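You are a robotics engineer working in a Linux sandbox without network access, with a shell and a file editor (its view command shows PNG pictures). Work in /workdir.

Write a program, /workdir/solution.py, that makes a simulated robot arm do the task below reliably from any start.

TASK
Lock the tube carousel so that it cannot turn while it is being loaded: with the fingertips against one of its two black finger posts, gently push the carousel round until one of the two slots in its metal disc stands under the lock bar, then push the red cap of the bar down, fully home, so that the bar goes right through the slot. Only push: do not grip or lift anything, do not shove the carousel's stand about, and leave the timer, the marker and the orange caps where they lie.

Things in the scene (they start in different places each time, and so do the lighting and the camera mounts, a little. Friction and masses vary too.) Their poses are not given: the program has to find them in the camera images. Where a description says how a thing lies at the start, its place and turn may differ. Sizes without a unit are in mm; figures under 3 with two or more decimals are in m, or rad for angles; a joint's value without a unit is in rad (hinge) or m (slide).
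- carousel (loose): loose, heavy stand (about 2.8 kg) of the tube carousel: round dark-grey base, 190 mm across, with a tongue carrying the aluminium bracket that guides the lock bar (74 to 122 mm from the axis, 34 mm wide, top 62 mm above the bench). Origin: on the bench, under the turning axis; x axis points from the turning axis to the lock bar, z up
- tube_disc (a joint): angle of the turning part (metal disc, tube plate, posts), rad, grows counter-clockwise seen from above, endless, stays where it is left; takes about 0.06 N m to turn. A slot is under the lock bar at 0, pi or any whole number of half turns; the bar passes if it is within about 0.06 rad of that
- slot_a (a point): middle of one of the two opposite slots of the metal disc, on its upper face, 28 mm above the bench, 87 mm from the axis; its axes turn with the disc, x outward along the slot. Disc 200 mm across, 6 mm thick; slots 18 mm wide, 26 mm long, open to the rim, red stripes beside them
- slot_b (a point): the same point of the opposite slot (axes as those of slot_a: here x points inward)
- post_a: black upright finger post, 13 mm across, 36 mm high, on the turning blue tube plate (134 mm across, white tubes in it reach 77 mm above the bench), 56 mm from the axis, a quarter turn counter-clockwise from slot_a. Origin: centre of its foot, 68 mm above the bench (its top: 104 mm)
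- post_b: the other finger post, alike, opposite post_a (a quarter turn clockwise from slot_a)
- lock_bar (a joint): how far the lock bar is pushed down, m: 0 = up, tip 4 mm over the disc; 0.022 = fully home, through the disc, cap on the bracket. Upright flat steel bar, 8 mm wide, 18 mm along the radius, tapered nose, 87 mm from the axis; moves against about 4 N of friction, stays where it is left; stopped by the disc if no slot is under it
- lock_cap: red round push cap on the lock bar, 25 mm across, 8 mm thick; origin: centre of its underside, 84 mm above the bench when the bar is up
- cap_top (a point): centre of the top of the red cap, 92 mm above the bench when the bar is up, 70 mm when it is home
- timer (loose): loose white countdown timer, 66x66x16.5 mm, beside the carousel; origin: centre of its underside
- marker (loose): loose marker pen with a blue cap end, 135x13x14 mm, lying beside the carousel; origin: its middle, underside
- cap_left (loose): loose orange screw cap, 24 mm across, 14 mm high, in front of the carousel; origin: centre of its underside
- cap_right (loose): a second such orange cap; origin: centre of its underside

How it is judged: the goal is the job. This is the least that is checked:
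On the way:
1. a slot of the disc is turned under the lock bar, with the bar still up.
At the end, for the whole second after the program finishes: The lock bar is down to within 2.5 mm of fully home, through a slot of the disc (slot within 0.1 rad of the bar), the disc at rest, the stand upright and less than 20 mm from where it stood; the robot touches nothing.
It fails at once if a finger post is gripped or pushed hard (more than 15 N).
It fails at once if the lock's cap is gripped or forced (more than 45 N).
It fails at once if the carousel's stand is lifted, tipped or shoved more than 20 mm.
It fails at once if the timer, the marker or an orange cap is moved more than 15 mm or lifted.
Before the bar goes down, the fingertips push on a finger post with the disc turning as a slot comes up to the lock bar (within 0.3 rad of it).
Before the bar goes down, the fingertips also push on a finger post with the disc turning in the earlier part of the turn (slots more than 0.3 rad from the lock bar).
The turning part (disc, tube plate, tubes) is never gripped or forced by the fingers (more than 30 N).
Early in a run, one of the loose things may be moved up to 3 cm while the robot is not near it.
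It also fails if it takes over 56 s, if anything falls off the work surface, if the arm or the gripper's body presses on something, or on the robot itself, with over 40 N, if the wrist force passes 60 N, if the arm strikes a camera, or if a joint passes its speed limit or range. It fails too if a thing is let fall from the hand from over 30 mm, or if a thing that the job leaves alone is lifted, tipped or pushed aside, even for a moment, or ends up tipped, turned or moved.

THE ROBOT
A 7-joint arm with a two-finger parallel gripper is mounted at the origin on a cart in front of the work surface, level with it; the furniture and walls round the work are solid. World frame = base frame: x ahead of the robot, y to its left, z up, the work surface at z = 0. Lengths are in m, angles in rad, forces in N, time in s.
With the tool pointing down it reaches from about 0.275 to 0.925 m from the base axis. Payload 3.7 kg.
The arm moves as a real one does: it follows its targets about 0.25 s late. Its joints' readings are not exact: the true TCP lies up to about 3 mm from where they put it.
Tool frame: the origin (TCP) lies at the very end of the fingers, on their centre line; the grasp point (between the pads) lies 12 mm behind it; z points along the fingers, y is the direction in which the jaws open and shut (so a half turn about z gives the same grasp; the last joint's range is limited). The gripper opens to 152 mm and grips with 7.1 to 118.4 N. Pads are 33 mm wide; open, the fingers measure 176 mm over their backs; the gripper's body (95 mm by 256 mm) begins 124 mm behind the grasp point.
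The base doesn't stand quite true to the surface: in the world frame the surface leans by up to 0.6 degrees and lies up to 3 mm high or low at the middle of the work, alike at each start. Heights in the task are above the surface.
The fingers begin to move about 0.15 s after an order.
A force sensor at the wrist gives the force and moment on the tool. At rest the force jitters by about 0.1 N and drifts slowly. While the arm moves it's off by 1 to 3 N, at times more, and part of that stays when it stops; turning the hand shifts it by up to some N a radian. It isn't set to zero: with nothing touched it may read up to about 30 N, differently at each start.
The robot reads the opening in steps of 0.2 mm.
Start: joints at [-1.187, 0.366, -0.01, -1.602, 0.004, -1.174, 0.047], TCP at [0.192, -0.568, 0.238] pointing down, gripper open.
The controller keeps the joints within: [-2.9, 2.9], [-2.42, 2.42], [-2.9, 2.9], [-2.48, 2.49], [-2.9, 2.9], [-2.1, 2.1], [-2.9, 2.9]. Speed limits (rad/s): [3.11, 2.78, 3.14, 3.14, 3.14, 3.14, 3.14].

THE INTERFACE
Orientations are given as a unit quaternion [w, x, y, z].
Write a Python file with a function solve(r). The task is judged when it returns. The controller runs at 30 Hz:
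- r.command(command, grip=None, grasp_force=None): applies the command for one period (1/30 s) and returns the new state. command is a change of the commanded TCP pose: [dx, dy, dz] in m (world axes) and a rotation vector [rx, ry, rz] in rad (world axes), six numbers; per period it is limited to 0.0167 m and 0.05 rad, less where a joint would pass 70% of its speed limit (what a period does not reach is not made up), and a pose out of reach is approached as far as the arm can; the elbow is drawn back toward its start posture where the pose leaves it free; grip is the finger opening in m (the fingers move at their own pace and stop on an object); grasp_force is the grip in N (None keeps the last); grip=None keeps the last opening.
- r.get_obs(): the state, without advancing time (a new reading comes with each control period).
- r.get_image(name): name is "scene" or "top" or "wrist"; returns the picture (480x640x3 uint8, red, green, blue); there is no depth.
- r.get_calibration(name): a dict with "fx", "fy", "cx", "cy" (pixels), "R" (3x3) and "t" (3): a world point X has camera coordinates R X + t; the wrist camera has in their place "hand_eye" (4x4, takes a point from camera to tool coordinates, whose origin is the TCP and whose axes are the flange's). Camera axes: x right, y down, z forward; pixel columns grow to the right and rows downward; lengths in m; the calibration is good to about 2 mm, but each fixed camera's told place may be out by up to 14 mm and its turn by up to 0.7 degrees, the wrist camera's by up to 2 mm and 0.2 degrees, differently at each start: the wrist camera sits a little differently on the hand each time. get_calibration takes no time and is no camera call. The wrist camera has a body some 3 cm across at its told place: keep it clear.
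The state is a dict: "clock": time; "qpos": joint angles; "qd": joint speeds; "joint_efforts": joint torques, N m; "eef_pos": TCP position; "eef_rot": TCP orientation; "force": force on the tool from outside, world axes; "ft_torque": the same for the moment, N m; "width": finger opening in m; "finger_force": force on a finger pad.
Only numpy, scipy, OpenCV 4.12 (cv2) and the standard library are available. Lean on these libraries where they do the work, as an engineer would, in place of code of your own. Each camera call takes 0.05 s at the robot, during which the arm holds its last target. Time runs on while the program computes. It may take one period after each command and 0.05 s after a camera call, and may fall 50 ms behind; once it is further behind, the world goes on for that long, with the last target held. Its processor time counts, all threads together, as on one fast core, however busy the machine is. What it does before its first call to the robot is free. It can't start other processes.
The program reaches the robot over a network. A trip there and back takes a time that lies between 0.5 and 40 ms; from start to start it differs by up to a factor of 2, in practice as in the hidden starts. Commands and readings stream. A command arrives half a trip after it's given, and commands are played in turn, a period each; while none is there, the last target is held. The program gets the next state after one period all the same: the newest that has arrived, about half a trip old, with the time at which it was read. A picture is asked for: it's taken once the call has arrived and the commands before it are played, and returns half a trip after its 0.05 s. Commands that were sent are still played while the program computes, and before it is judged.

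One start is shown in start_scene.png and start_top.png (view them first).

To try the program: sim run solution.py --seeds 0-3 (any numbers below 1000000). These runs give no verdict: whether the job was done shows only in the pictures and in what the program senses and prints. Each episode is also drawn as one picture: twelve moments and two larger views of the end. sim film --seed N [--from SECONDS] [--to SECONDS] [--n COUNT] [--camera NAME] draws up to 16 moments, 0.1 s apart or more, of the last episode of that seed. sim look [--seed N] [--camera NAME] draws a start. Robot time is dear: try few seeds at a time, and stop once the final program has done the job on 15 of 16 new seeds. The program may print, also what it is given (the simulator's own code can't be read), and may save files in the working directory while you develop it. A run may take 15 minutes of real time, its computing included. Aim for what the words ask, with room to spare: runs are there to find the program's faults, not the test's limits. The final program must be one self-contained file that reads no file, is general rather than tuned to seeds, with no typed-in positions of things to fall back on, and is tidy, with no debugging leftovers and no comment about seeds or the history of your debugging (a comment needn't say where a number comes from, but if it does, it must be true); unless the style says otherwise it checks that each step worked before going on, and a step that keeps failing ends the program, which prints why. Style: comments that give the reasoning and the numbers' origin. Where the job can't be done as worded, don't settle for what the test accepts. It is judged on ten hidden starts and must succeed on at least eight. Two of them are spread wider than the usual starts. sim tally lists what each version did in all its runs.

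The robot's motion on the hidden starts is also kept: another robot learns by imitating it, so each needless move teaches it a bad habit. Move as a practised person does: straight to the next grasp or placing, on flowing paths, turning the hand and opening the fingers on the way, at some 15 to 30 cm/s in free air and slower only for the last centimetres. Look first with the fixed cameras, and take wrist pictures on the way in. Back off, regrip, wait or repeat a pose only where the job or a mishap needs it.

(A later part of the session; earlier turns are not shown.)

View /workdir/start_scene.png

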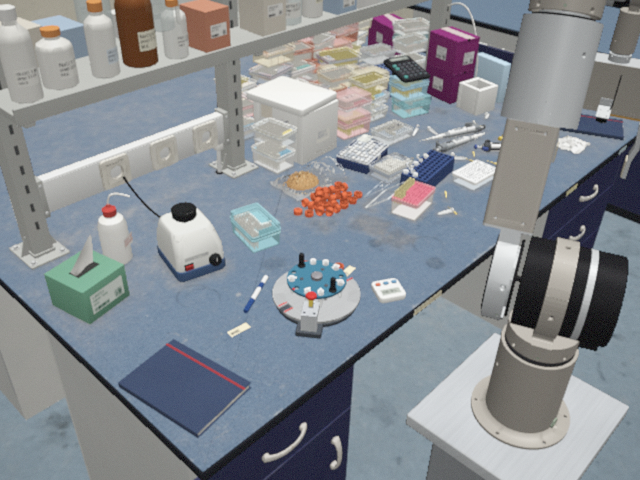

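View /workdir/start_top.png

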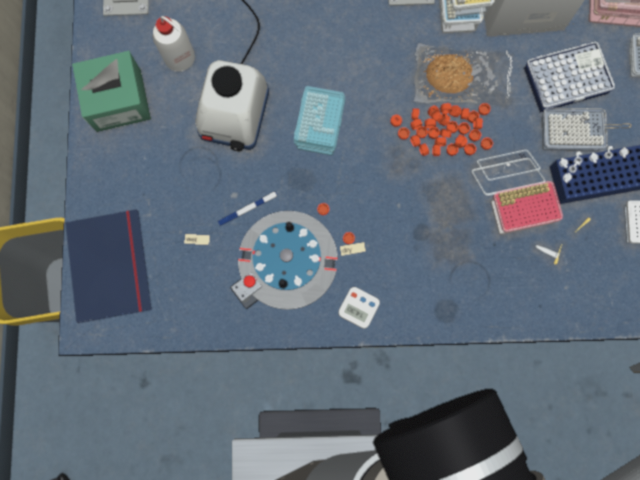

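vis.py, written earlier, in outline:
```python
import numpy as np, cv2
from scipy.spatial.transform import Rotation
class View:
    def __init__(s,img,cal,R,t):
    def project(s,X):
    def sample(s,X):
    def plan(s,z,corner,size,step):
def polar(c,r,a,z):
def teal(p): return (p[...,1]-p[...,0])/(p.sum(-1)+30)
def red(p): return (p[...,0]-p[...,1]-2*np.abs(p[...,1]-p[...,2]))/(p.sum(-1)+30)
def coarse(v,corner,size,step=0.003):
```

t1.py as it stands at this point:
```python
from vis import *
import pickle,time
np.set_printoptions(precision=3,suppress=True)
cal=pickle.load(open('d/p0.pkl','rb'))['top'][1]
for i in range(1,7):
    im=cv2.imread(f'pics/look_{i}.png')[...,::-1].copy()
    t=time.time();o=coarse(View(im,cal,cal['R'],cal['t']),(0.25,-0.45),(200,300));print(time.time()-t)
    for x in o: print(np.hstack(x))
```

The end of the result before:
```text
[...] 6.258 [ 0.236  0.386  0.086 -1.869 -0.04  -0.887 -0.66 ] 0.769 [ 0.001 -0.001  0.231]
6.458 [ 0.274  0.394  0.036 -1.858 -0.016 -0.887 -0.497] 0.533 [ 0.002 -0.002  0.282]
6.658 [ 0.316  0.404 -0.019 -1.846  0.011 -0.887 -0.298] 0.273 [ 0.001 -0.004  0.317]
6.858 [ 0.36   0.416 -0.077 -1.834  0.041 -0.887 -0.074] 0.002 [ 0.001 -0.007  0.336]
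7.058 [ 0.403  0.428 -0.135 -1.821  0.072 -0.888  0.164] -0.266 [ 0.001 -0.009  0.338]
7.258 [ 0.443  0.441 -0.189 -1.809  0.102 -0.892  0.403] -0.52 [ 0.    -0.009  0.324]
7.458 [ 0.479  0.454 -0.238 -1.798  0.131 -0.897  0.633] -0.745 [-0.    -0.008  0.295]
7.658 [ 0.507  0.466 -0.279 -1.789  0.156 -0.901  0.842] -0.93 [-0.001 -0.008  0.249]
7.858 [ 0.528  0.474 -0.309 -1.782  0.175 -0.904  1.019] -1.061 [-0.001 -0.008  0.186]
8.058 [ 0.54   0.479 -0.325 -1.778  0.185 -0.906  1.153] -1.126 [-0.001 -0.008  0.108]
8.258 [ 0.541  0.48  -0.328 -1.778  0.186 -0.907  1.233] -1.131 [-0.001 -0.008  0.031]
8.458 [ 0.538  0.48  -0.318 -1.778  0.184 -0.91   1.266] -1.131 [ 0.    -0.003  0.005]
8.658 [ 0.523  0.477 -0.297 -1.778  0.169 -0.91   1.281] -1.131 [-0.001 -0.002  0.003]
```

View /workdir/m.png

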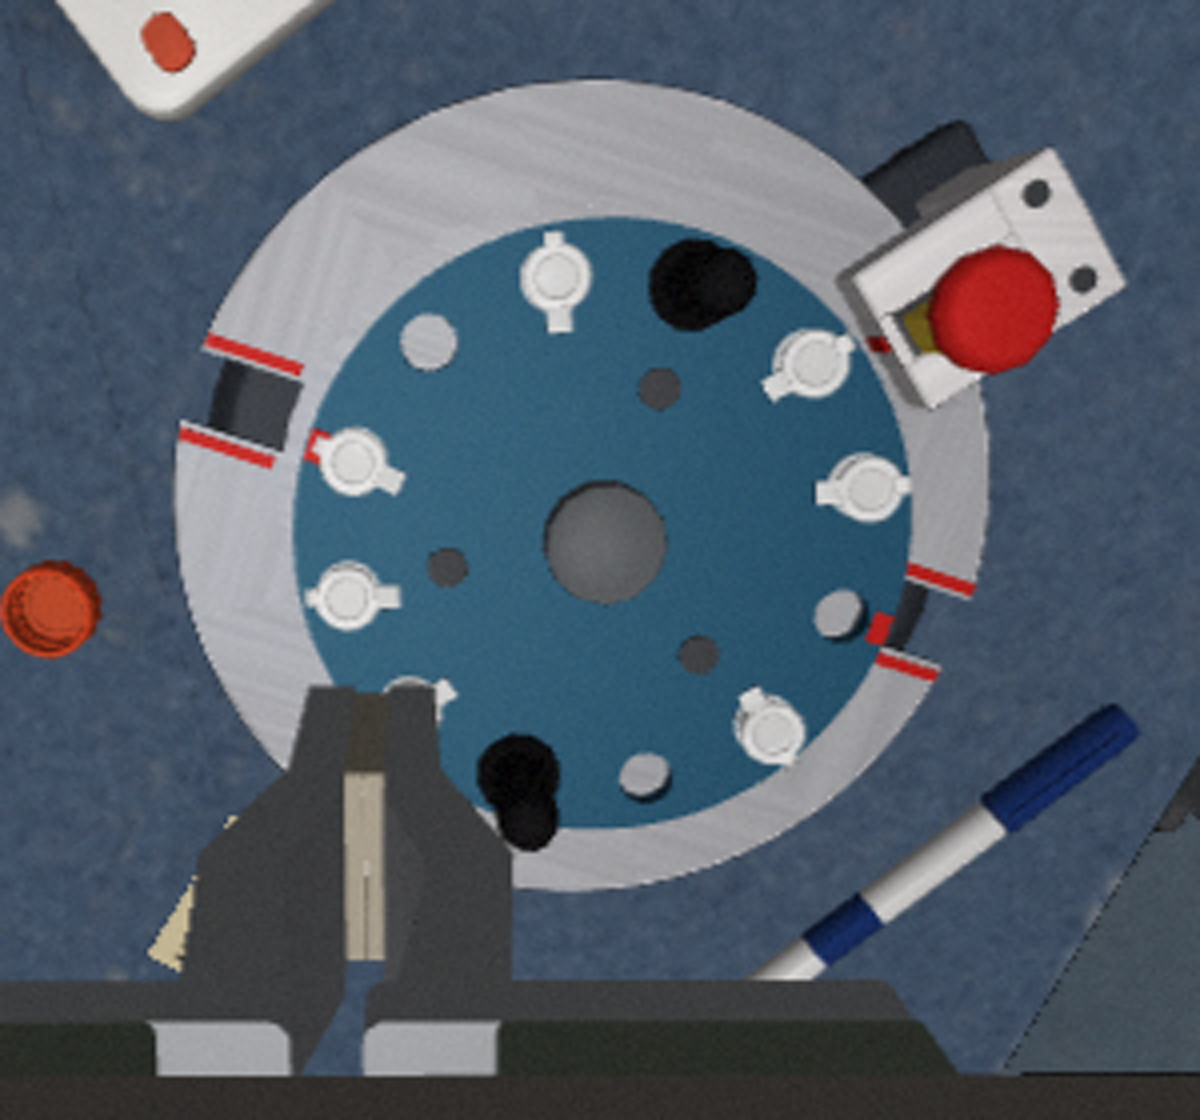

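```bash
cd /workdir; cat > t2.py <<'E'
from vis import *
import pickle,time
from scipy.optimize import least_squares
np.set_printoptions(precision=4,suppress=True,linewidth=200)
d=pickle.load(open('d/p1.pkl','rb')); wc=d['wc']
obs=sorted([l[2] for l in d['log']]+[p[2] for p in d['pics']],key=lambda o:o['clock'])
T=np.array([o['clock'] for o in obs]); P=np.array([np.r_[o['eef_pos'],o['eef_rot']] for o in obs])
for i in range(1,len(P)):
    if P[i,3:]@P[i-1,3:]<0: P[i,3:]*=-1
def view(im,t):
    p=np.array([np.interp(t,T,P[:,k]) for k in range(7)]); M=np.eye(4); M[:3,:3]=Rotation.from_quat(p[3:],scalar_first=True).as_matrix(); M[:3,3]=p[:3]
    M=np.linalg.inv(M@wc['hand_eye']); return View(im,wc,M[:3,:3],M[:3,3])
def fit(v,c):
    eye=-v.R.T@v.t
    for reach in (0.012,0.004):
        a=np.arange(90)*np.pi/45; off=np.linspace(-reach,reach,25); pts=[];rad=[];zz=[]
        for r,z,sg in ((.1,.028,-1),(.067,.068,1)):
            s=v.sample(polar(c,r+off,a[:,None],z))[...,0]
            g=sg*(s[:,2:]-s[:,:-2]); k=g.argmax(1); ok=g.max(1)>20
            w=np.clip(g-0.5*g.max(1,keepdims=True),0,None)*(abs(np.arange(23)-k[:,None])<=4)
            e=(w*off[1:-1]).sum(1)/(w.sum(1)+1e-9)
            pts.append(polar(c,r+e,a,z)[ok]); rad+=[r]*ok.sum(); zz+=[z]*ok.sum()
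        pts=np.vstack(pts); rad=np.array(rad); zz=np.array(zz); ray=pts-eye; ray/=ray[:,2:]
        f=lambda c:np.linalg.norm(eye[:2]+ray[:,:2]*(zz+c[2]-eye[2])[:,None]-c[:2],axis=1)-rad
        s=least_squares(f,c,loss='cauchy',f_scale=reach/8); c=s.x
    return c,[(np.median(s.fun[rad==r])*1e3).round(2) for r in (.1,.067)],(abs(s.fun)<.001).sum()
for dt in (0.07,0.05,0.03,0.01):
  print(dt)
  for im,t0,o in d['pics'][1:]:
    v=view(im,o['clock']-dt); t=time.time()
    x=coarse(v,d['c'][:2]-0.17,(114,114))[0]; t1=time.time()
    print(x[1],*fit(v,x[1]),round(t1-t,3),round(time.time()-t1,3))
c=fit(v,x[1])[0]
cv2.imwrite('m.png',np.hstack([v.plan(c[2]+z,c[:2]-.125,(1000,1000),.00025)[...,::-1] for z in (.028,.088)]))
E
python3 t2.py
```

View /workdir/m.png

```text
0.07
[0.512 0.076 0.   ] [0.5124 0.0801 0.0035] [np.float64(-0.16), np.float64(0.25)] 123 0.009 0.006
[0.512 0.085 0.   ] [0.5102 0.0837 0.0021] [np.float64(-0.18), np.float64(0.23)] 162 0.007 0.005
[0.509 0.085 0.   ] [0.509  0.0826 0.0019] [np.float64(-0.17), np.float64(0.32)] 140 0.006 0.004
[0.512 0.088 0.   ] [0.5112 0.0857 0.0012] [np.float64(-0.22), np.float64(0.63)] 102 0.006 0.006
[0.512 0.088 0.   ] [0.5115 0.0858 0.0009] [np.float64(-0.15), np.float64(0.79)] 90 0.006 0.004
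[0.512 0.091 0.   ] [0.5121 0.0883 0.0017] [np.float64(-0.18), np.float64(0.24)] 142 0.007 0.004
0.05
[0.512 0.085 0.   ] [0.5107 0.0873 0.0028] [np.float64(-0.17), np.float64(0.33)] 124 0.006 0.005
[0.515 0.091 0.   ] [0.5112 0.089  0.0018] [np.float64(-0.18), np.float64(0.26)] 160 0.006 0.004
[0.512 0.088 0.   ] [0.5108 0.0861 0.0017] [np.float64(-0.2), np.float64(0.31)] 140 0.006 0.004
[0.512 0.088 0.   ] [0.5112 0.0858 0.0013] [np.float64(-0.21), np.float64(0.63)] 102 0.006 0.006
[0.512 0.088 0.   ] [0.5112 0.0857 0.0007] [np.float64(-0.14), np.float64(0.79)] 89 0.006 0.004
[0.512 0.091 0.   ] [0.5119 0.0881 0.0019] [np.float64(-0.18), np.float64(0.21)] 142 0.006 0.004
0.03
[0.509 0.091 0.   ] [0.5087 0.0947 0.0016] [np.float64(-0.19), np.float64(0.21)] 124 0.006 0.005
[0.515 0.097 0.   ] [0.5121 0.0945 0.0015] [np.float64(-0.14), np.float64(0.22)] 159 0.006 0.005
[0.512 0.091 0.   ] [0.5125 0.0897 0.0014] [np.float64(-0.13), np.float64(0.24)] 139 0.006 0.004
[0.512 0.088 0.   ] [0.5111 0.0858 0.0013] [np.float64(-0.21), np.float64(0.63)] 103 0.007 0.006
[0.512 0.088 0.   ] [0.5109 0.0856 0.0006] [np.float64(-0.15), np.float64(0.81)] 88 0.007 0.005
[0.512 0.091 0.   ] [0.5116 0.0878 0.002 ] [np.float64(-0.18), np.float64(0.22)] 142 0.007 0.004
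0.01
[0.506 0.097 0.   ] [0.5067 0.102  0.0004] [np.float64(-0.17), np.float64(0.27)] 123 0.007 0.005
[0.515 0.103 0.   ] [0.513  0.0998 0.001 ] [np.float64(-0.16), np.float64(0.24)] 162 0.006 0.005
[0.515 0.094 0.   ] [0.5141 0.0932 0.0009] [np.float64(-0.1), np.float64(0.3)] 138 0.006 0.004
[0.512 0.088 0.   ] [0.5111 0.0859 0.0012] [np.float64(-0.21), np.float64(0.65)] 102 0.006 0.006
[0.512 0.088 0.   ] [0.5106 0.0855 0.0004] [np.float64(-0.13), np.float64(0.83)] 87 0.006 0.005
[0.512 0.091 0.   ] [0.5114 0.0876 0.0021] [np.float64(-0.19), np.float64(0.22)] 142 0.006 0.004
[ WARN:0@0.712] global loadsave.cpp:1063 imwrite_ Unsupported depth image for selected encoder is fallbacked to CV_8U.
```

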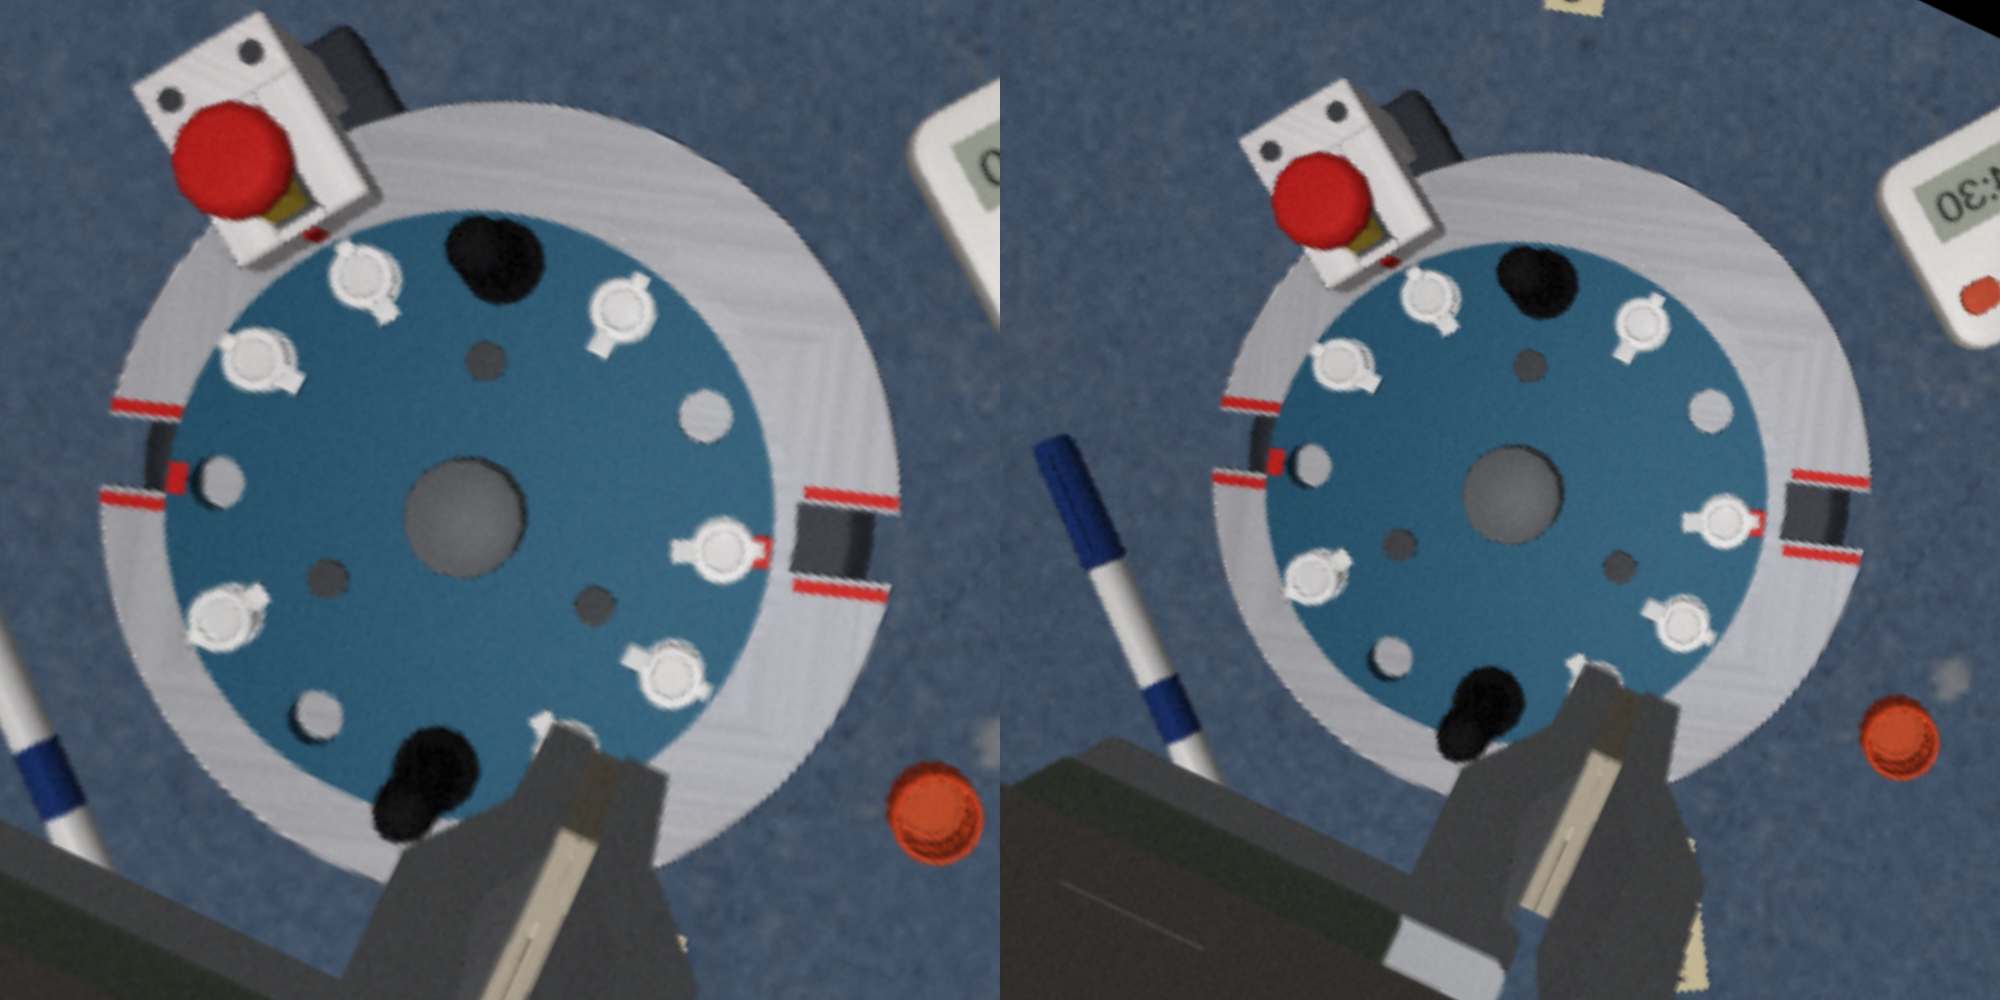

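```bash
cd /workdir; cat > solution.py <<'E'
"""Lock the tube carousel: turn a slot under the lock bar, then press the bar home.

The top camera finds the carousel roughly and wrist pictures refine that on the
way in. The shut fingers come down behind a post and sweep round the axis with
it, the hand turning with the disc so that nothing slides. The wrist camera
stays on the axis side of the fingers, where it sees slots and cap in one
picture, so the angle still to go does not depend on where the arm thinks it is.

Units are m, rad, N and s. A pose is [x, y, z, yaw], tool pointing down. A
bearing is an angle about the carousel's axis, from the world's x axis.
"""
from dataclasses import dataclass

import cv2
import numpy as np
from scipy.interpolate import BSpline
from scipy.optimize import least_squares
from scipy.spatial.transform import Rotation

# The carousel, from the task: radii from its axis, heights above the bench.
DISC_R, DISC_Z = 0.100, 0.028
PLATE_R, PLATE_Z = 0.067, 0.068
POST_R, POST_HALF = 0.056, 0.0065
LOCK_R, CAP_HALF = 0.087, 0.0125
CAP_MID_Z, CAP_UP_Z, CAP_HOME_Z = 0.088, 0.092, 0.070
# Measured in a wrist picture: a red stripe's offset from its slot's middle.
STRIPE_OFFSET = 0.0116

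# The hand. The fingers stay a hair apart, so that they never squeeze.
OPENING = 0.002
FINGER_BACK = 0.012 + OPENING / 2   # half of (176 - 152 mm), from the task
# What the hand hides in a wrist picture, in pixels from the TCP's image:
# traced from a picture, with some 6 pixels added.
HAND_OUTLINE = np.array([(25, -27), (28, -3), (48, 18), (48, 47), (400, 47), (400, 300),
                         (-400, 300), (-400, 47), (-48, 47), (-48, 18), (-28, -3), (-25, -27)])

# The fingers' path. At 46 mm from the axis the 33 mm wide fingers still cover
# the post, and pass 10 mm inside the cap.
SWEEP_R = 0.046
SWEEP_Z = 0.090      # midway between the tubes (77 mm) and the posts' tops (104 mm)
CLEAR_Z = 0.122      # 18 mm over the posts
CONTACT_LAG = np.arcsin((FINGER_BACK + POST_HALF) / POST_R)  # fingers' bearing behind the post's
ENTRY_GAP = 0.18     # 10 mm behind the post: tracking and calibration are each good to 3 mm
WRIST_RANGE = 2.6    # the last joint's 2.9 rad, less a margin
EARLY_TURN = 0.35    # the push has to begin more than 0.3 rad from the lock
ALIGNED = 0.035      # the bar passes within 0.06 rad

# Timing and speeds.
PERIOD = 1 / 30
ARM_LAG = 0.25       # from the task
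EXPOSURE = 0.05      # a picture is this much older than the state that follows it
CRUISE, NEAR_SPEED, ACCEL = 0.28, 0.06, 0.6
YAW_LEVER = 0.21     # m of path that a rad counts for: 1.33 rad/s at cruise, limit 1.5
SWEEP_RATE, SWEEP_ACCEL = 0.9, 3.0   # brakes far more gently than friction, so no coasting

# Forces over the sensor's recent level; it errs by up to 3 N while the arm moves.
BUMP_FORCE = 8.0     # turning takes 0.06 N m / 56 mm = 1.1 N; a post may take 15 N
HOME_FORCE = 13.0    # the bar slides at about 4 N; the cap may take 45 N

TRIES = 3


class StepFailed(Exception):
    """A step did not work; the message says why."""


def wrap(angle, period=2 * np.pi):
    return (angle + period / 2) % period - period / 2


def polar(centre, radius, bearing, height):
    """World points given in cylinder coordinates about the carousel's axis."""
    radius, bearing, height = np.broadcast_arrays(radius, bearing, height)
    return centre + np.stack([radius * np.cos(bearing), radius * np.sin(bearing), height], -1)


# ---------------------------------------------------------------- seeing

@dataclass
class Carousel:
    centre: np.ndarray   # on the bench, under the axis
    lock: float          # bearing of the lock bar
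    slot: float          # bearing of either slot
    cap_seen: bool       # False if the lock's bearing is from an earlier picture

    @property
    def misalignment(self):
        """The shortest counter-clockwise turn that puts a slot under the bar."""
        return wrap(self.lock - self.slot, np.pi)


class View:
    """A picture that is read at world points. What is hidden reads as NaN."""

    def __init__(self, image, camera_matrix, world_to_camera):
        self.image = image
        self.matrix = camera_matrix @ world_to_camera[:3]
        self.eye = np.linalg.inv(world_to_camera)[:3, 3]

    def colours(self, points):
        pixels = points @ self.matrix[:, :3].T + self.matrix[:, 3]
        pixels = (pixels[..., :2] / pixels[..., 2:]).astype(np.float32)
        colours = cv2.remap(self.image, pixels.reshape(len(points), -1, 2), None,
                            cv2.INTER_LINEAR, borderValue=(np.nan,) * 3)
        return colours.reshape(points.shape)


def camera_matrix(cal):
    return np.array([[cal["fx"], 0, cal["cx"]], [0, cal["fy"], cal["cy"]], [0, 0, 1]])


def level_grid(middle, half, step):
    """A level square of world points."""
    ticks = np.arange(-round(half / step), round(half / step) + 1) * step
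    x, y = np.meshgrid(ticks, ticks)
    return middle + np.stack([x, y, np.zeros_like(x)], -1)


# Colours are shares of the brightness, so that the lighting matters little.
def tealness(rgb):
    return np.nan_to_num((rgb[..., 1] - rgb[..., 0]) / (rgb.sum(-1) + 30))


def redness(rgb):
    """High for red; the green-blue term keeps the orange caps out."""
    red, green, blue = np.moveaxis(rgb, -1, 0)
    return np.nan_to_num((red - green - 2 * abs(green - blue)) / (red + green + blue + 30))


def likely_centres(view, around, reach):
    """The three places that look most like a teal plate in a grey ring."""
    step = 0.003
    grid = level_grid(around + [0, 0, PLATE_Z], reach + DISC_R, step)
    teal = tealness(view.colours(grid))
    radius = np.linalg.norm(level_grid(0, DISC_R, step), axis=-1)
    plate = radius < PLATE_R
    ring = (radius > PLATE_R + 0.005) & (radius < DISC_R - 0.003)
    score = (cv2.filter2D(np.clip(teal, 0, 0.2), -1, plate / plate.sum())
             - cv2.filter2D(abs(teal), -1, ring / ring.sum()))
    for _ in range(3):
        column, row = cv2.minMaxLoc(score)[3]
        yield grid[row, column] - [0, 0, PLATE_Z]
        cv2.circle(score, (column, row), round(PLATE_R / step), -1, -1)


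def rim_points(view, centre, radius, height, sign, reach):
    """Where red rises (sign 1) or falls (-1) most going outward across a circle.

    The metal is much redder than both the plate and the bench.
    """
    bearings = np.linspace(0, 2 * np.pi, 90, endpoint=False)
    radii = radius + np.linspace(-reach, reach, 25)
    red = view.colours(polar(centre, radii, bearings[:, None], height))[..., 0]
    slope = sign * (red[:, 3:] - red[:, :-3])
    found = slope.max(1) > 12
    slope = slope[found]
    near_peak = abs(np.arange(slope.shape[1]) - slope.argmax(1)[:, None]) <= 4
    weight = np.clip(slope - slope.max(1, keepdims=True) / 2, 0, None) * near_peak
    edge = weight @ (radii[3:] + radii[:-3]) / 2 / weight.sum(1)
    return polar(centre, edge, bearings[found], height)


def fit_centre(view, centre):
    """Fit the rims of disc and plate; their size gives the bench's height too."""
    rims = np.array([(DISC_R, DISC_Z, -1), (PLATE_R, PLATE_Z, 1)])
    for reach in (0.012, 0.005):
        points = [rim_points(view, centre, *rim, reach) for rim in rims]
        counts = [len(p) for p in points]
        if min(counts) < 25:
            return None
        radius, height, _ = np.repeat(rims, counts, axis=0).T
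        rays = np.vstack(points) - view.eye
        rays /= rays[:, 2:]

        def off_rim(c):
            hits = view.eye + rays * (c[2] + height - view.eye[2])[:, None]
            return np.linalg.norm(hits[:, :2] - c[:2], axis=1) - radius

        fit = least_squares(off_rim, centre, loss="cauchy", f_scale=reach / 8, max_nfev=20)
        centre = fit.x
    # Of 180 possible points, a half-hidden carousel still gives about 90.
    on_rims = np.sum(abs(fit.fun) < 0.0015)
    return centre if on_rims >= 70 and abs(centre[2]) < 0.04 else None


def slot_bearing(view, centre):
    """Bearing of the slots, from the pair of red stripes beside each."""
    count = 1440   # steps of 0.004 rad
    bearings = np.linspace(0, 2 * np.pi, count, endpoint=False)
    radii = np.linspace(0.088, 0.097, 4)   # the outer ends, which the plate does not hide
    red = np.clip(redness(view.colours(polar(centre, radii, bearings[:, None], DISC_Z))), 0, None)

    def beside(offset):
        shifts = np.round(np.arcsin(offset / radii) / bearings[1]).astype(int)
        return np.mean([np.roll(row, -shift) for row, shift in zip(red.T, shifts)], axis=0)

    def stripe(middle):
        return np.mean([beside(middle + d) for d in np.linspace(-0.002, 0.002, 9)], axis=0)

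    # Both stripes must show, with no red between them: the cap fails that test.
    pair = np.sqrt(stripe(STRIPE_OFFSET) * stripe(-STRIPE_OFFSET)) - stripe(0)
    score = np.clip(pair, 0, None).reshape(2, -1).sum(0)
    return bearings[score.argmax()] if score.max() > 0.03 else None


def lock_bearing(view, centre):
    """Bearing of the red cap, or None unless all of it shows."""
    bearings = np.linspace(0, 2 * np.pi, 120, endpoint=False)
    ring = polar(centre, LOCK_R, bearings, CAP_MID_Z)
    red = redness(view.colours(ring[:, None, None] + level_grid(0, 0.008, 0.004))).mean((1, 2))
    step = 0.001
    grid = level_grid(ring[red.argmax()], 0.025, step)
    colours = view.colours(grid)
    blob = (redness(colours) > max(red.max() / 2, 0.08)).astype(np.uint8)
    # Opening with a 13 mm disc removes stripes and index marks.
    brush = cv2.getStructuringElement(cv2.MORPH_ELLIPSE, (13, 13))
    blob = cv2.morphologyEx(blob, cv2.MORPH_OPEN, brush, borderValue=0)
    cut_off = np.isnan(colours[cv2.dilate(blob, None, iterations=2) > 0]).any()
    if cut_off or not 0.7 < blob.sum() * step ** 2 / (np.pi * CAP_HALF ** 2) < 1.5:
        return None
    x, y, _ = grid[blob > 0].mean(0) - centre
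    return np.arctan2(y, x)


def find_carousel(view, around, reach, known_lock=None):
    for guess in likely_centres(view, around, reach):
        centre = fit_centre(view, guess)
        if centre is None:
            continue
        slot, seen = slot_bearing(view, centre), lock_bearing(view, centre)
        lock = known_lock if seen is None else seen
        if slot is not None and lock is not None:
            return Carousel(centre, lock, slot, seen is not None)
    return None


# ---------------------------------------------------------------- moving

def rotation_of(state):
    return Rotation.from_quat(state["eef_rot"], scalar_first=True)


def yaw_of(matrix):
    return np.arctan2(matrix[1, 0], matrix[0, 0])


class Arm:
    """Keeps the commanded pose, and the states that came back."""

    def __init__(self, robot):
        self.robot = robot
        self.states = [robot.get_obs()]
        self.rotation = rotation_of(self.states[0])
        self.pose = np.append(self.states[0]["eef_pos"], yaw_of(self.rotation.as_matrix()))
        self.velocity = np.zeros(4)

    @property
    def clock(self):
        return self.states[-1]["clock"]

    @property
    def position(self):
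        return np.asarray(self.states[-1]["eef_pos"])

    def frame(self):
        """The measured tool frame, 4x4."""
        frame = np.eye(4)
        frame[:3, :3], frame[:3, 3] = rotation_of(self.states[-1]).as_matrix(), self.position
        return frame

    def force(self, periods):
        """The median force over the last so many periods."""
        return np.median([state["force"] for state in self.states[-periods:]], axis=0)

    def step(self, pose):
        rotation = Rotation.from_euler("xz", [np.pi, pose[3]])
        change = np.append(pose[:3] - self.pose[:3], (rotation * self.rotation.inv()).as_rotvec())
        self.states.append(self.robot.command(change, grip=OPENING))
        self.velocity = (pose - self.pose) / PERIOD
        self.pose, self.rotation = pose, rotation

    def glide(self, corners, speed, end_speed=0.0):
        """Follow a spline that rounds the corners and ends at the last; yields each period.

        It sets off at the present velocity, so one glide flows into the next.
        """
        def length(change):
            return np.maximum(np.linalg.norm(change[..., :3], axis=-1),
                              YAW_LEVER * abs(change[..., 3]))

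        now = length(self.velocity)
        lead = min(0.15, 0.4 * length(corners[0] - self.pose) / max(now, 1e-6))
        points = np.array([self.pose, self.pose + lead * self.velocity, *corners])
        knots = np.r_[0, 0, np.linspace(0, 1, len(points) - 1), 1, 1]
        path = BSpline(knots, points, 2)(np.linspace(0, 1, 150))
        along = np.r_[0, np.cumsum(length(np.diff(path, axis=0)) + 1e-9)]
        # Slow enough for each bend, and braking in time for what lies ahead.
        bend = np.gradient(np.gradient(path[:, :3], along, axis=0), along, axis=0)
        limit = np.minimum(speed ** 2, ACCEL / (np.linalg.norm(bend, axis=1) + 1e-6))
        limit[-1] = end_speed ** 2
        limit = np.minimum.accumulate((limit + 2 * ACCEL * along)[::-1])[::-1] - 2 * ACCEL * along
        done, gain = 0.0, ACCEL * PERIOD
        while done < along[-1]:
            allowed = np.sqrt(max(np.interp(done + now * PERIOD / 2, along, limit), gain ** 2))
            now = np.clip(allowed, now - 2 * gain, now + gain)
            done += now * PERIOD
            self.step(np.array([np.interp(done, along, column) for column in path.T]))
            yield
        self.velocity *= min(now, end_speed) / max(length(self.velocity), 1e-6)

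    def move(self, corners, speed, end_speed=0.0):
        for _ in self.glide(corners, speed, end_speed):
            pass

    def wrist_picture(self):
        """A picture and the tool frame at its exposure, between the states either side."""
        then, before = self.clock, self.frame()
        image = self.robot.get_image("wrist")
        self.states.append(self.robot.get_obs())
        frame = self.frame()
        back = min(EXPOSURE / max(self.clock - then, 1e-6), 1.5)
        turn = Rotation.from_matrix(before[:3, :3] @ frame[:3, :3].T) ** back
        frame[:3, :3] = turn.as_matrix() @ frame[:3, :3]
        frame[:3, 3] += back * (before[:3, 3] - frame[:3, 3])
        return image, frame


# ---------------------------------------------------------------- the job

def sweep_pose(centre, yaw, height=SWEEP_Z):
    """The pose on the fingers' circle at which a hand of this yaw faces the axis."""
    return np.append(polar(centre, SWEEP_R, yaw + np.pi, height), yaw)


def at_height(pose, z):
    return np.array([pose[0], pose[1], z, pose[3]])


def pushed_post(centre, frame, sense):
    """Bearing of a post that rests against the leading finger's back."""
    bearing = yaw_of(frame) + np.pi
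    ahead = sense * np.array([-np.sin(bearing), np.cos(bearing), 0])
    offset = (frame[:3, 3] - centre) @ ahead + FINGER_BACK + POST_HALF
    return bearing + sense * np.arcsin(np.clip(offset / POST_R, -1, 1))


class Job:
    def __init__(self, robot):
        self.robot = robot
        self.arm = Arm(robot)
        cal = robot.get_calibration("wrist")
        self.lens, self.hand_eye = camera_matrix(cal), np.asarray(cal["hand_eye"])
        tcp = self.lens @ np.linalg.inv(self.hand_eye)[:3, 3]
        outline = np.round(HAND_OUTLINE + tcp[:2] / tcp[2]).astype(np.int32)
        self.wrist_mask = cv2.fillPoly(np.ones((480, 640, 3), np.float32), [outline], (np.nan,) * 3)
        self.carousel = None
        self.sense = 1         # of the push: 1 is counter-clockwise
        self.turned = False    # whether the early part of the turn has been made

    def survey(self):
        """Search the bench within the arm's reach with the top camera."""
        cal = self.robot.get_calibration("top")
        placement = np.eye(4)
        placement[:3, :3], placement[:3, 3] = cal["R"], cal["t"]
        for _ in range(TRIES):
            view = View(self.robot.get_image("top").astype(np.float32), camera_matrix(cal), placement)
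            self.carousel = find_carousel(view, np.array([0.6, 0, 0]), 0.33)   # mid-reach
            if self.carousel:
                self.carousel.centre[2] = 0   # from so far away the height is a poor guess
                return
        raise StepFailed("the top camera does not show the carousel")

    def wrist_view(self, image, frame):
        return View(image, self.lens, np.linalg.inv(frame @ self.hand_eye))

    def in_view(self):
        """Whether the wrist camera is near and has most of the disc in sight."""
        centre = self.carousel.centre
        rim = polar(centre, DISC_R, np.linspace(0, 2 * np.pi, 24, endpoint=False), DISC_Z)
        if np.linalg.norm(self.arm.position[:2] - centre[:2]) > 0.2:
            return False
        return np.isfinite(self.wrist_view(self.wrist_mask, self.arm.frame()).colours(rim)).mean() > 0.65

    def look(self, reach=0.01):
        """Update the carousel from a wrist picture; returns the tool frame at its exposure."""
        for _ in range(TRIES):
            image, frame = self.arm.wrist_picture()
            found = find_carousel(self.wrist_view(image * self.wrist_mask, frame),
                                  self.carousel.centre, reach, self.carousel.lock)
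            if found:
                self.carousel = found
                return frame
        raise StepFailed("the wrist camera does not show the carousel")

    def entry_yaw(self, near):
        """Of the yaws that put the fingers just behind a post, the one nearest this."""
        yaw = self.carousel.slot + np.pi / 2 - self.sense * (CONTACT_LAG + ENTRY_GAP)
        return near + wrap(yaw - near, np.pi)

    def turn_needed(self):
        return (self.sense * self.carousel.misalignment) % np.pi

    def choose_push(self):
        """Pick the sense and the post: a short turn, little twist of the hand, wrist in range."""
        centre, yaw_now = self.carousel.centre, self.arm.pose[3]
        neutral = np.arctan2(centre[1], centre[0])   # the yaw with the last joint mid-range
        options = []
        for self.sense in (1, -1):
            turn = self.turn_needed()
            if turn < EARLY_TURN and not self.turned:
                continue
            for yaw in self.entry_yaw(neutral) + np.array([-np.pi, 0, np.pi]):
                ends = np.array([yaw, yaw + self.sense * (turn + ENTRY_GAP)])
                excess = max(abs(ends - neutral).max() - WRIST_RANGE, 0)
                options.append((3 * turn + abs(yaw - yaw_now) + 50 * excess, self.sense, yaw))
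        _, self.sense, yaw = min(options)
        return yaw

    def route_to_entry(self, yaw):
        """Corners of a path that stays high and comes down over the entry point."""
        over = sweep_pose(self.carousel.centre, yaw, CLEAR_Z)
        return [at_height(over, over[2] + max(0.85 * (self.arm.pose[2] - over[2]), 0.008)), over]

    def approach(self):
        """Come in over the gap behind a post, taking wrist pictures on the way."""
        yaw = self.choose_push()
        for _ in self.arm.glide(self.route_to_entry(yaw), CRUISE):
            if self.in_view():
                break
        for _ in range(TRIES + 1):
            self.look(reach=0.07)   # the top camera may be 30 mm out, the stand moved 30 mm
            yaw = self.entry_yaw(yaw)
            off = self.arm.pose - sweep_pose(self.carousel.centre, yaw, CLEAR_Z)
            if np.linalg.norm(off[:2]) < 0.006 and abs(off[2]) < 0.008 and abs(off[3]) < 0.1:
                return yaw
            self.arm.move(self.route_to_entry(yaw), CRUISE, NEAR_SPEED)
        raise StepFailed("the wrist pictures do not agree on where the carousel is")

    def check_for_bump(self):
        force = np.linalg.norm(self.arm.force(2) - self.arm.force(30))
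        if force > BUMP_FORCE:
            raise StepFailed(f"the fingers met {force:.0f} N at the carousel")

    def sweep(self, centre, goal, short_by):
        """Sweep round until the measured hand has the post this far short of the goal.

        Friction in the joints leaves the hand up to 3 mm (0.05 rad) off its
        target, so the sweep is steered by the measured pose, allowing for the
        motion that is commanded but, with the arm's lag, still to come.
        """
        arm, sense = self.arm, self.sense
        rate = max(sense * arm.velocity[3], 0)
        clocks, yaws = [arm.clock - ARM_LAG], [arm.pose[3] - sense * rate * ARM_LAG]
        deadline = arm.clock + 6   # a half turn takes about 4 s
        while arm.clock < deadline:
            left = sense * wrap(goal - pushed_post(centre, arm.frame(), sense) - sense * np.pi / 2) + np.pi / 2
            if left <= short_by:
                return
            clocks.append(arm.clock)
            yaws.append(arm.pose[3])
            to_come = sense * (arm.pose[3] - np.interp(arm.clock - ARM_LAG, clocks, yaws))
            rate = np.clip(3 * (left - to_come), 0, min(SWEEP_RATE, rate + SWEEP_ACCEL * PERIOD))
            arm.step(sweep_pose(centre, arm.pose[3] + sense * rate * PERIOD))
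            self.check_for_bump()
        raise StepFailed("the hand does not get round with the post")

    def push_post(self, yaw):
        """Come down behind the post and push it until the pictures show a slot at the bar."""
        centre, sense = self.carousel.centre, self.sense
        left = self.turn_needed()
        goal = yaw + np.pi + sense * (ENTRY_GAP + CONTACT_LAG + left)
        way_down = [sweep_pose(centre, yaw, CLEAR_Z - 0.012), sweep_pose(centre, yaw),
                    sweep_pose(centre, yaw + sense * ENTRY_GAP / 2)]
        for _ in self.arm.glide(way_down, NEAR_SPEED, SWEEP_R * SWEEP_RATE / 2):
            self.check_for_bump()
        # The disc can only be pushed on, so the goal is measured afresh before it
        # is reached. A picture taken before contact puts it too near, never too far.
        short_by = 0.3 if left > 0.45 else 0.12
        for _ in range(10):
            self.sweep(centre, goal, short_by)
            frame = self.look()
            left = sense * self.carousel.misalignment
            self.turned = True
            if left < 0.02:
                return
            goal = pushed_post(centre, frame, sense) + sense * (left + 0.008)
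            short_by = 0.12 if left > 0.2 else 0.012
        raise StepFailed("the disc does not turn with the fingers")

    def over_cap(self, height):
        return np.append(polar(self.carousel.centre, LOCK_R, self.carousel.lock, height),
                         self.arm.pose[3])

    def cross_to_cap(self):
        """Lift off the post and arch over to the cap, checking the slot on the way."""
        arm, centre = self.arm, self.carousel.centre
        yaw = arm.pose[3] - self.sense * ENTRY_GAP / 2
        arch = [sweep_pose(centre, yaw, SWEEP_Z + 0.006), sweep_pose(centre, yaw, CLEAR_Z + 0.008),
                self.over_cap(CLEAR_Z + 0.008), self.over_cap(CAP_UP_Z + 0.012)]
        checked = False
        for _ in arm.glide(arch, CRUISE, NEAR_SPEED):
            if not checked and arm.position[2] > centre[2] + SWEEP_Z + 0.012:
                self.look()
                checked = True
                if abs(self.carousel.misalignment) > ALIGNED:
                    break
        if not checked or abs(self.carousel.misalignment) > ALIGNED:
            raise StepFailed(f"the slot stands {self.carousel.misalignment:.3f} rad from the bar")

    def press_cap(self):
        """Press until the bar meets a hard stop, which must be the bracket and not the disc."""
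        arm = self.arm
        home = self.carousel.centre[2] + CAP_HOME_Z
        free = arm.force(15)[2]
        while arm.force(2)[2] - free < HOME_FORCE:
            above = arm.pose[2] - home
            if above < -0.015:
                raise StepFailed("the cap was not felt")
            # Slow at the stop: the arm goes on for a moment after the force is felt.
            speed = np.clip(3 * above, 0.008, NEAR_SPEED)
            arm.step(at_height(arm.pose, arm.pose[2] - speed * PERIOD))
        # The disc would stop the bar 18 mm short; heights are good to about 4 mm.
        short = arm.position[2] - home
        if short > 0.005:
            raise StepFailed(f"the bar stopped {1000 * short:.0f} mm short of home")

    def lift_clear(self):
        top = max(self.arm.pose[2], self.carousel.centre[2] + CLEAR_Z + 0.01)
        self.arm.velocity[:] = 0
        self.arm.move([at_height(self.arm.pose, top)], CRUISE)

    def lock(self):
        self.survey()
        for _ in range(TRIES):
            try:
                self.push_post(self.approach())
                self.cross_to_cap()
                self.press_cap()
                return
            except StepFailed as reason:
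                print(f"Attempt failed: {reason}.")
            finally:
                self.lift_clear()
        raise StepFailed(f"{TRIES} attempts failed")


def solve(r):
    try:
        Job(r).lock()
        print("Locked: the bar is home through a slot.")
    except StepFailed as reason:
        print(f"Stopped: {reason}.")
E
cat > t3.py <<'E'
import solution as S, pickle, cv2, numpy as np, time
from scipy.spatial.transform import Rotation
np.set_printoptions(precision=4,suppress=True,linewidth=200)
cal=pickle.load(open('d/p0.pkl','rb'))['top'][1]
M=np.eye(4);M[:3,:3]=cal['R'];M[:3,3]=cal['t']
for f in [f'pics/look_{i}.png' for i in range(1,7)]+['start_top.png']:
    im=cv2.imread(f)[...,::-1].astype(np.float32)
    t=time.time();c=S.find_carousel(S.View(im,S.camera_matrix(cal),M),np.array([.6,0,0]),.33);print(round(time.time()-t,3),c,c and c.misalignment)
d=pickle.load(open('d/p1.pkl','rb')); wc=d['wc']
class R:
    def get_obs(s): return d['log'][0][2]
    def get_calibration(s,n): return wc
j=S.Job(R())
for im,t0,o in d['pics']:
    j.arm.states.append(o); t=time.time()
    c=S.find_carousel(j.wrist_view(im*j.wrist_mask,j.arm.frame()),d['c'],.07,0.);print(round(time.time()-t,3),c,c and c.misalignment)
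E
python3 t3.py
```

```text
0.024 Carousel(centre=array([0.5197, 0.0851, 0.0056]), lock=np.float64(-2.12034264460949), slot=np.float64(0.11344640137963143), cap_seen=True) 0.9078036076006715
0.016 Carousel(centre=array([0.5386, 0.0834, 0.0144]), lock=np.float64(-2.6381945650812813), slot=np.float64(1.6667894356545847), cap_seen=True) -1.1633913471460726
0.017 Carousel(centre=array([ 0.5311,  0.0708, -0.0159]), lock=np.float64(-2.848391382814934), slot=np.float64(2.081305133003238), cap_seen=True) 1.3534887913614142
0.016 Carousel(centre=array([ 0.5213,  0.0949, -0.0084]), lock=np.float64(-2.720433090322308), slot=np.float64(1.1301006906663285), cap_seen=True) -0.7089411273988437
0.015 Carousel(centre=array([0.473 , 0.0495, 0.0052]), lock=np.float64(-0.45372043653672556), slot=np.float64(1.3395402009056478), cap_seen=True) 1.3483320161474195
0.016 Carousel(centre=array([ 0.5105,  0.1763, -0.0249]), lock=np.float64(-1.221863762333516), slot=np.float64(2.522000769131806), cap_seen=True) -0.6022718778755287
0.015 Carousel(centre=array([ 0.5115,  0.0448, -0.0188]), lock=np.float64(2.2113424721582855), slot=np.float64(1.4660765716752369), cap_seen=True) 0.7452659004830489
0.012 Carousel(centre=array([0.5016, 0.1108, 0.0015]), lock=np.float64(-2.0476187366951413), slot=np.float64(0.17889624832941878), cap_seen=True) 0.9150776685652331
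0.01 Carousel(centre=array([0.5059, 0.1055, 0.0001]), lock=np.float64(-2.05476000300735), slot=np.float64(0.17453292519943295), cap_seen=True) 0.9122997253830105
0.009 Carousel(centre=array([0.5135, 0.1025, 0.0008]), lock=0.0, slot=np.float64(0.17453292519943295), cap_seen=False) -0.17453292519943298
0.009 Carousel(centre=array([0.515 , 0.095 , 0.0006]), lock=0.0, slot=np.float64(0.15707963267948966), cap_seen=False) -0.15707963267948966
0.01 Carousel(centre=array([0.5111, 0.086 , 0.0008]), lock=0.0, slot=np.float64(0.12217304763960307), cap_seen=False) -0.12217304763960302
0.009 Carousel(centre=array([0.5106, 0.0854, 0.001 ]), lock=0.0, slot=np.float64(0.1265363707695889), cap_seen=False) -0.126536370769589
0.009 Carousel(centre=array([0.5112, 0.0875, 0.0021]), lock=np.float64(-2.1091624030719296), slot=np.float64(0.1265363707695889), cap_seen=True) 0.9058938797482745
```

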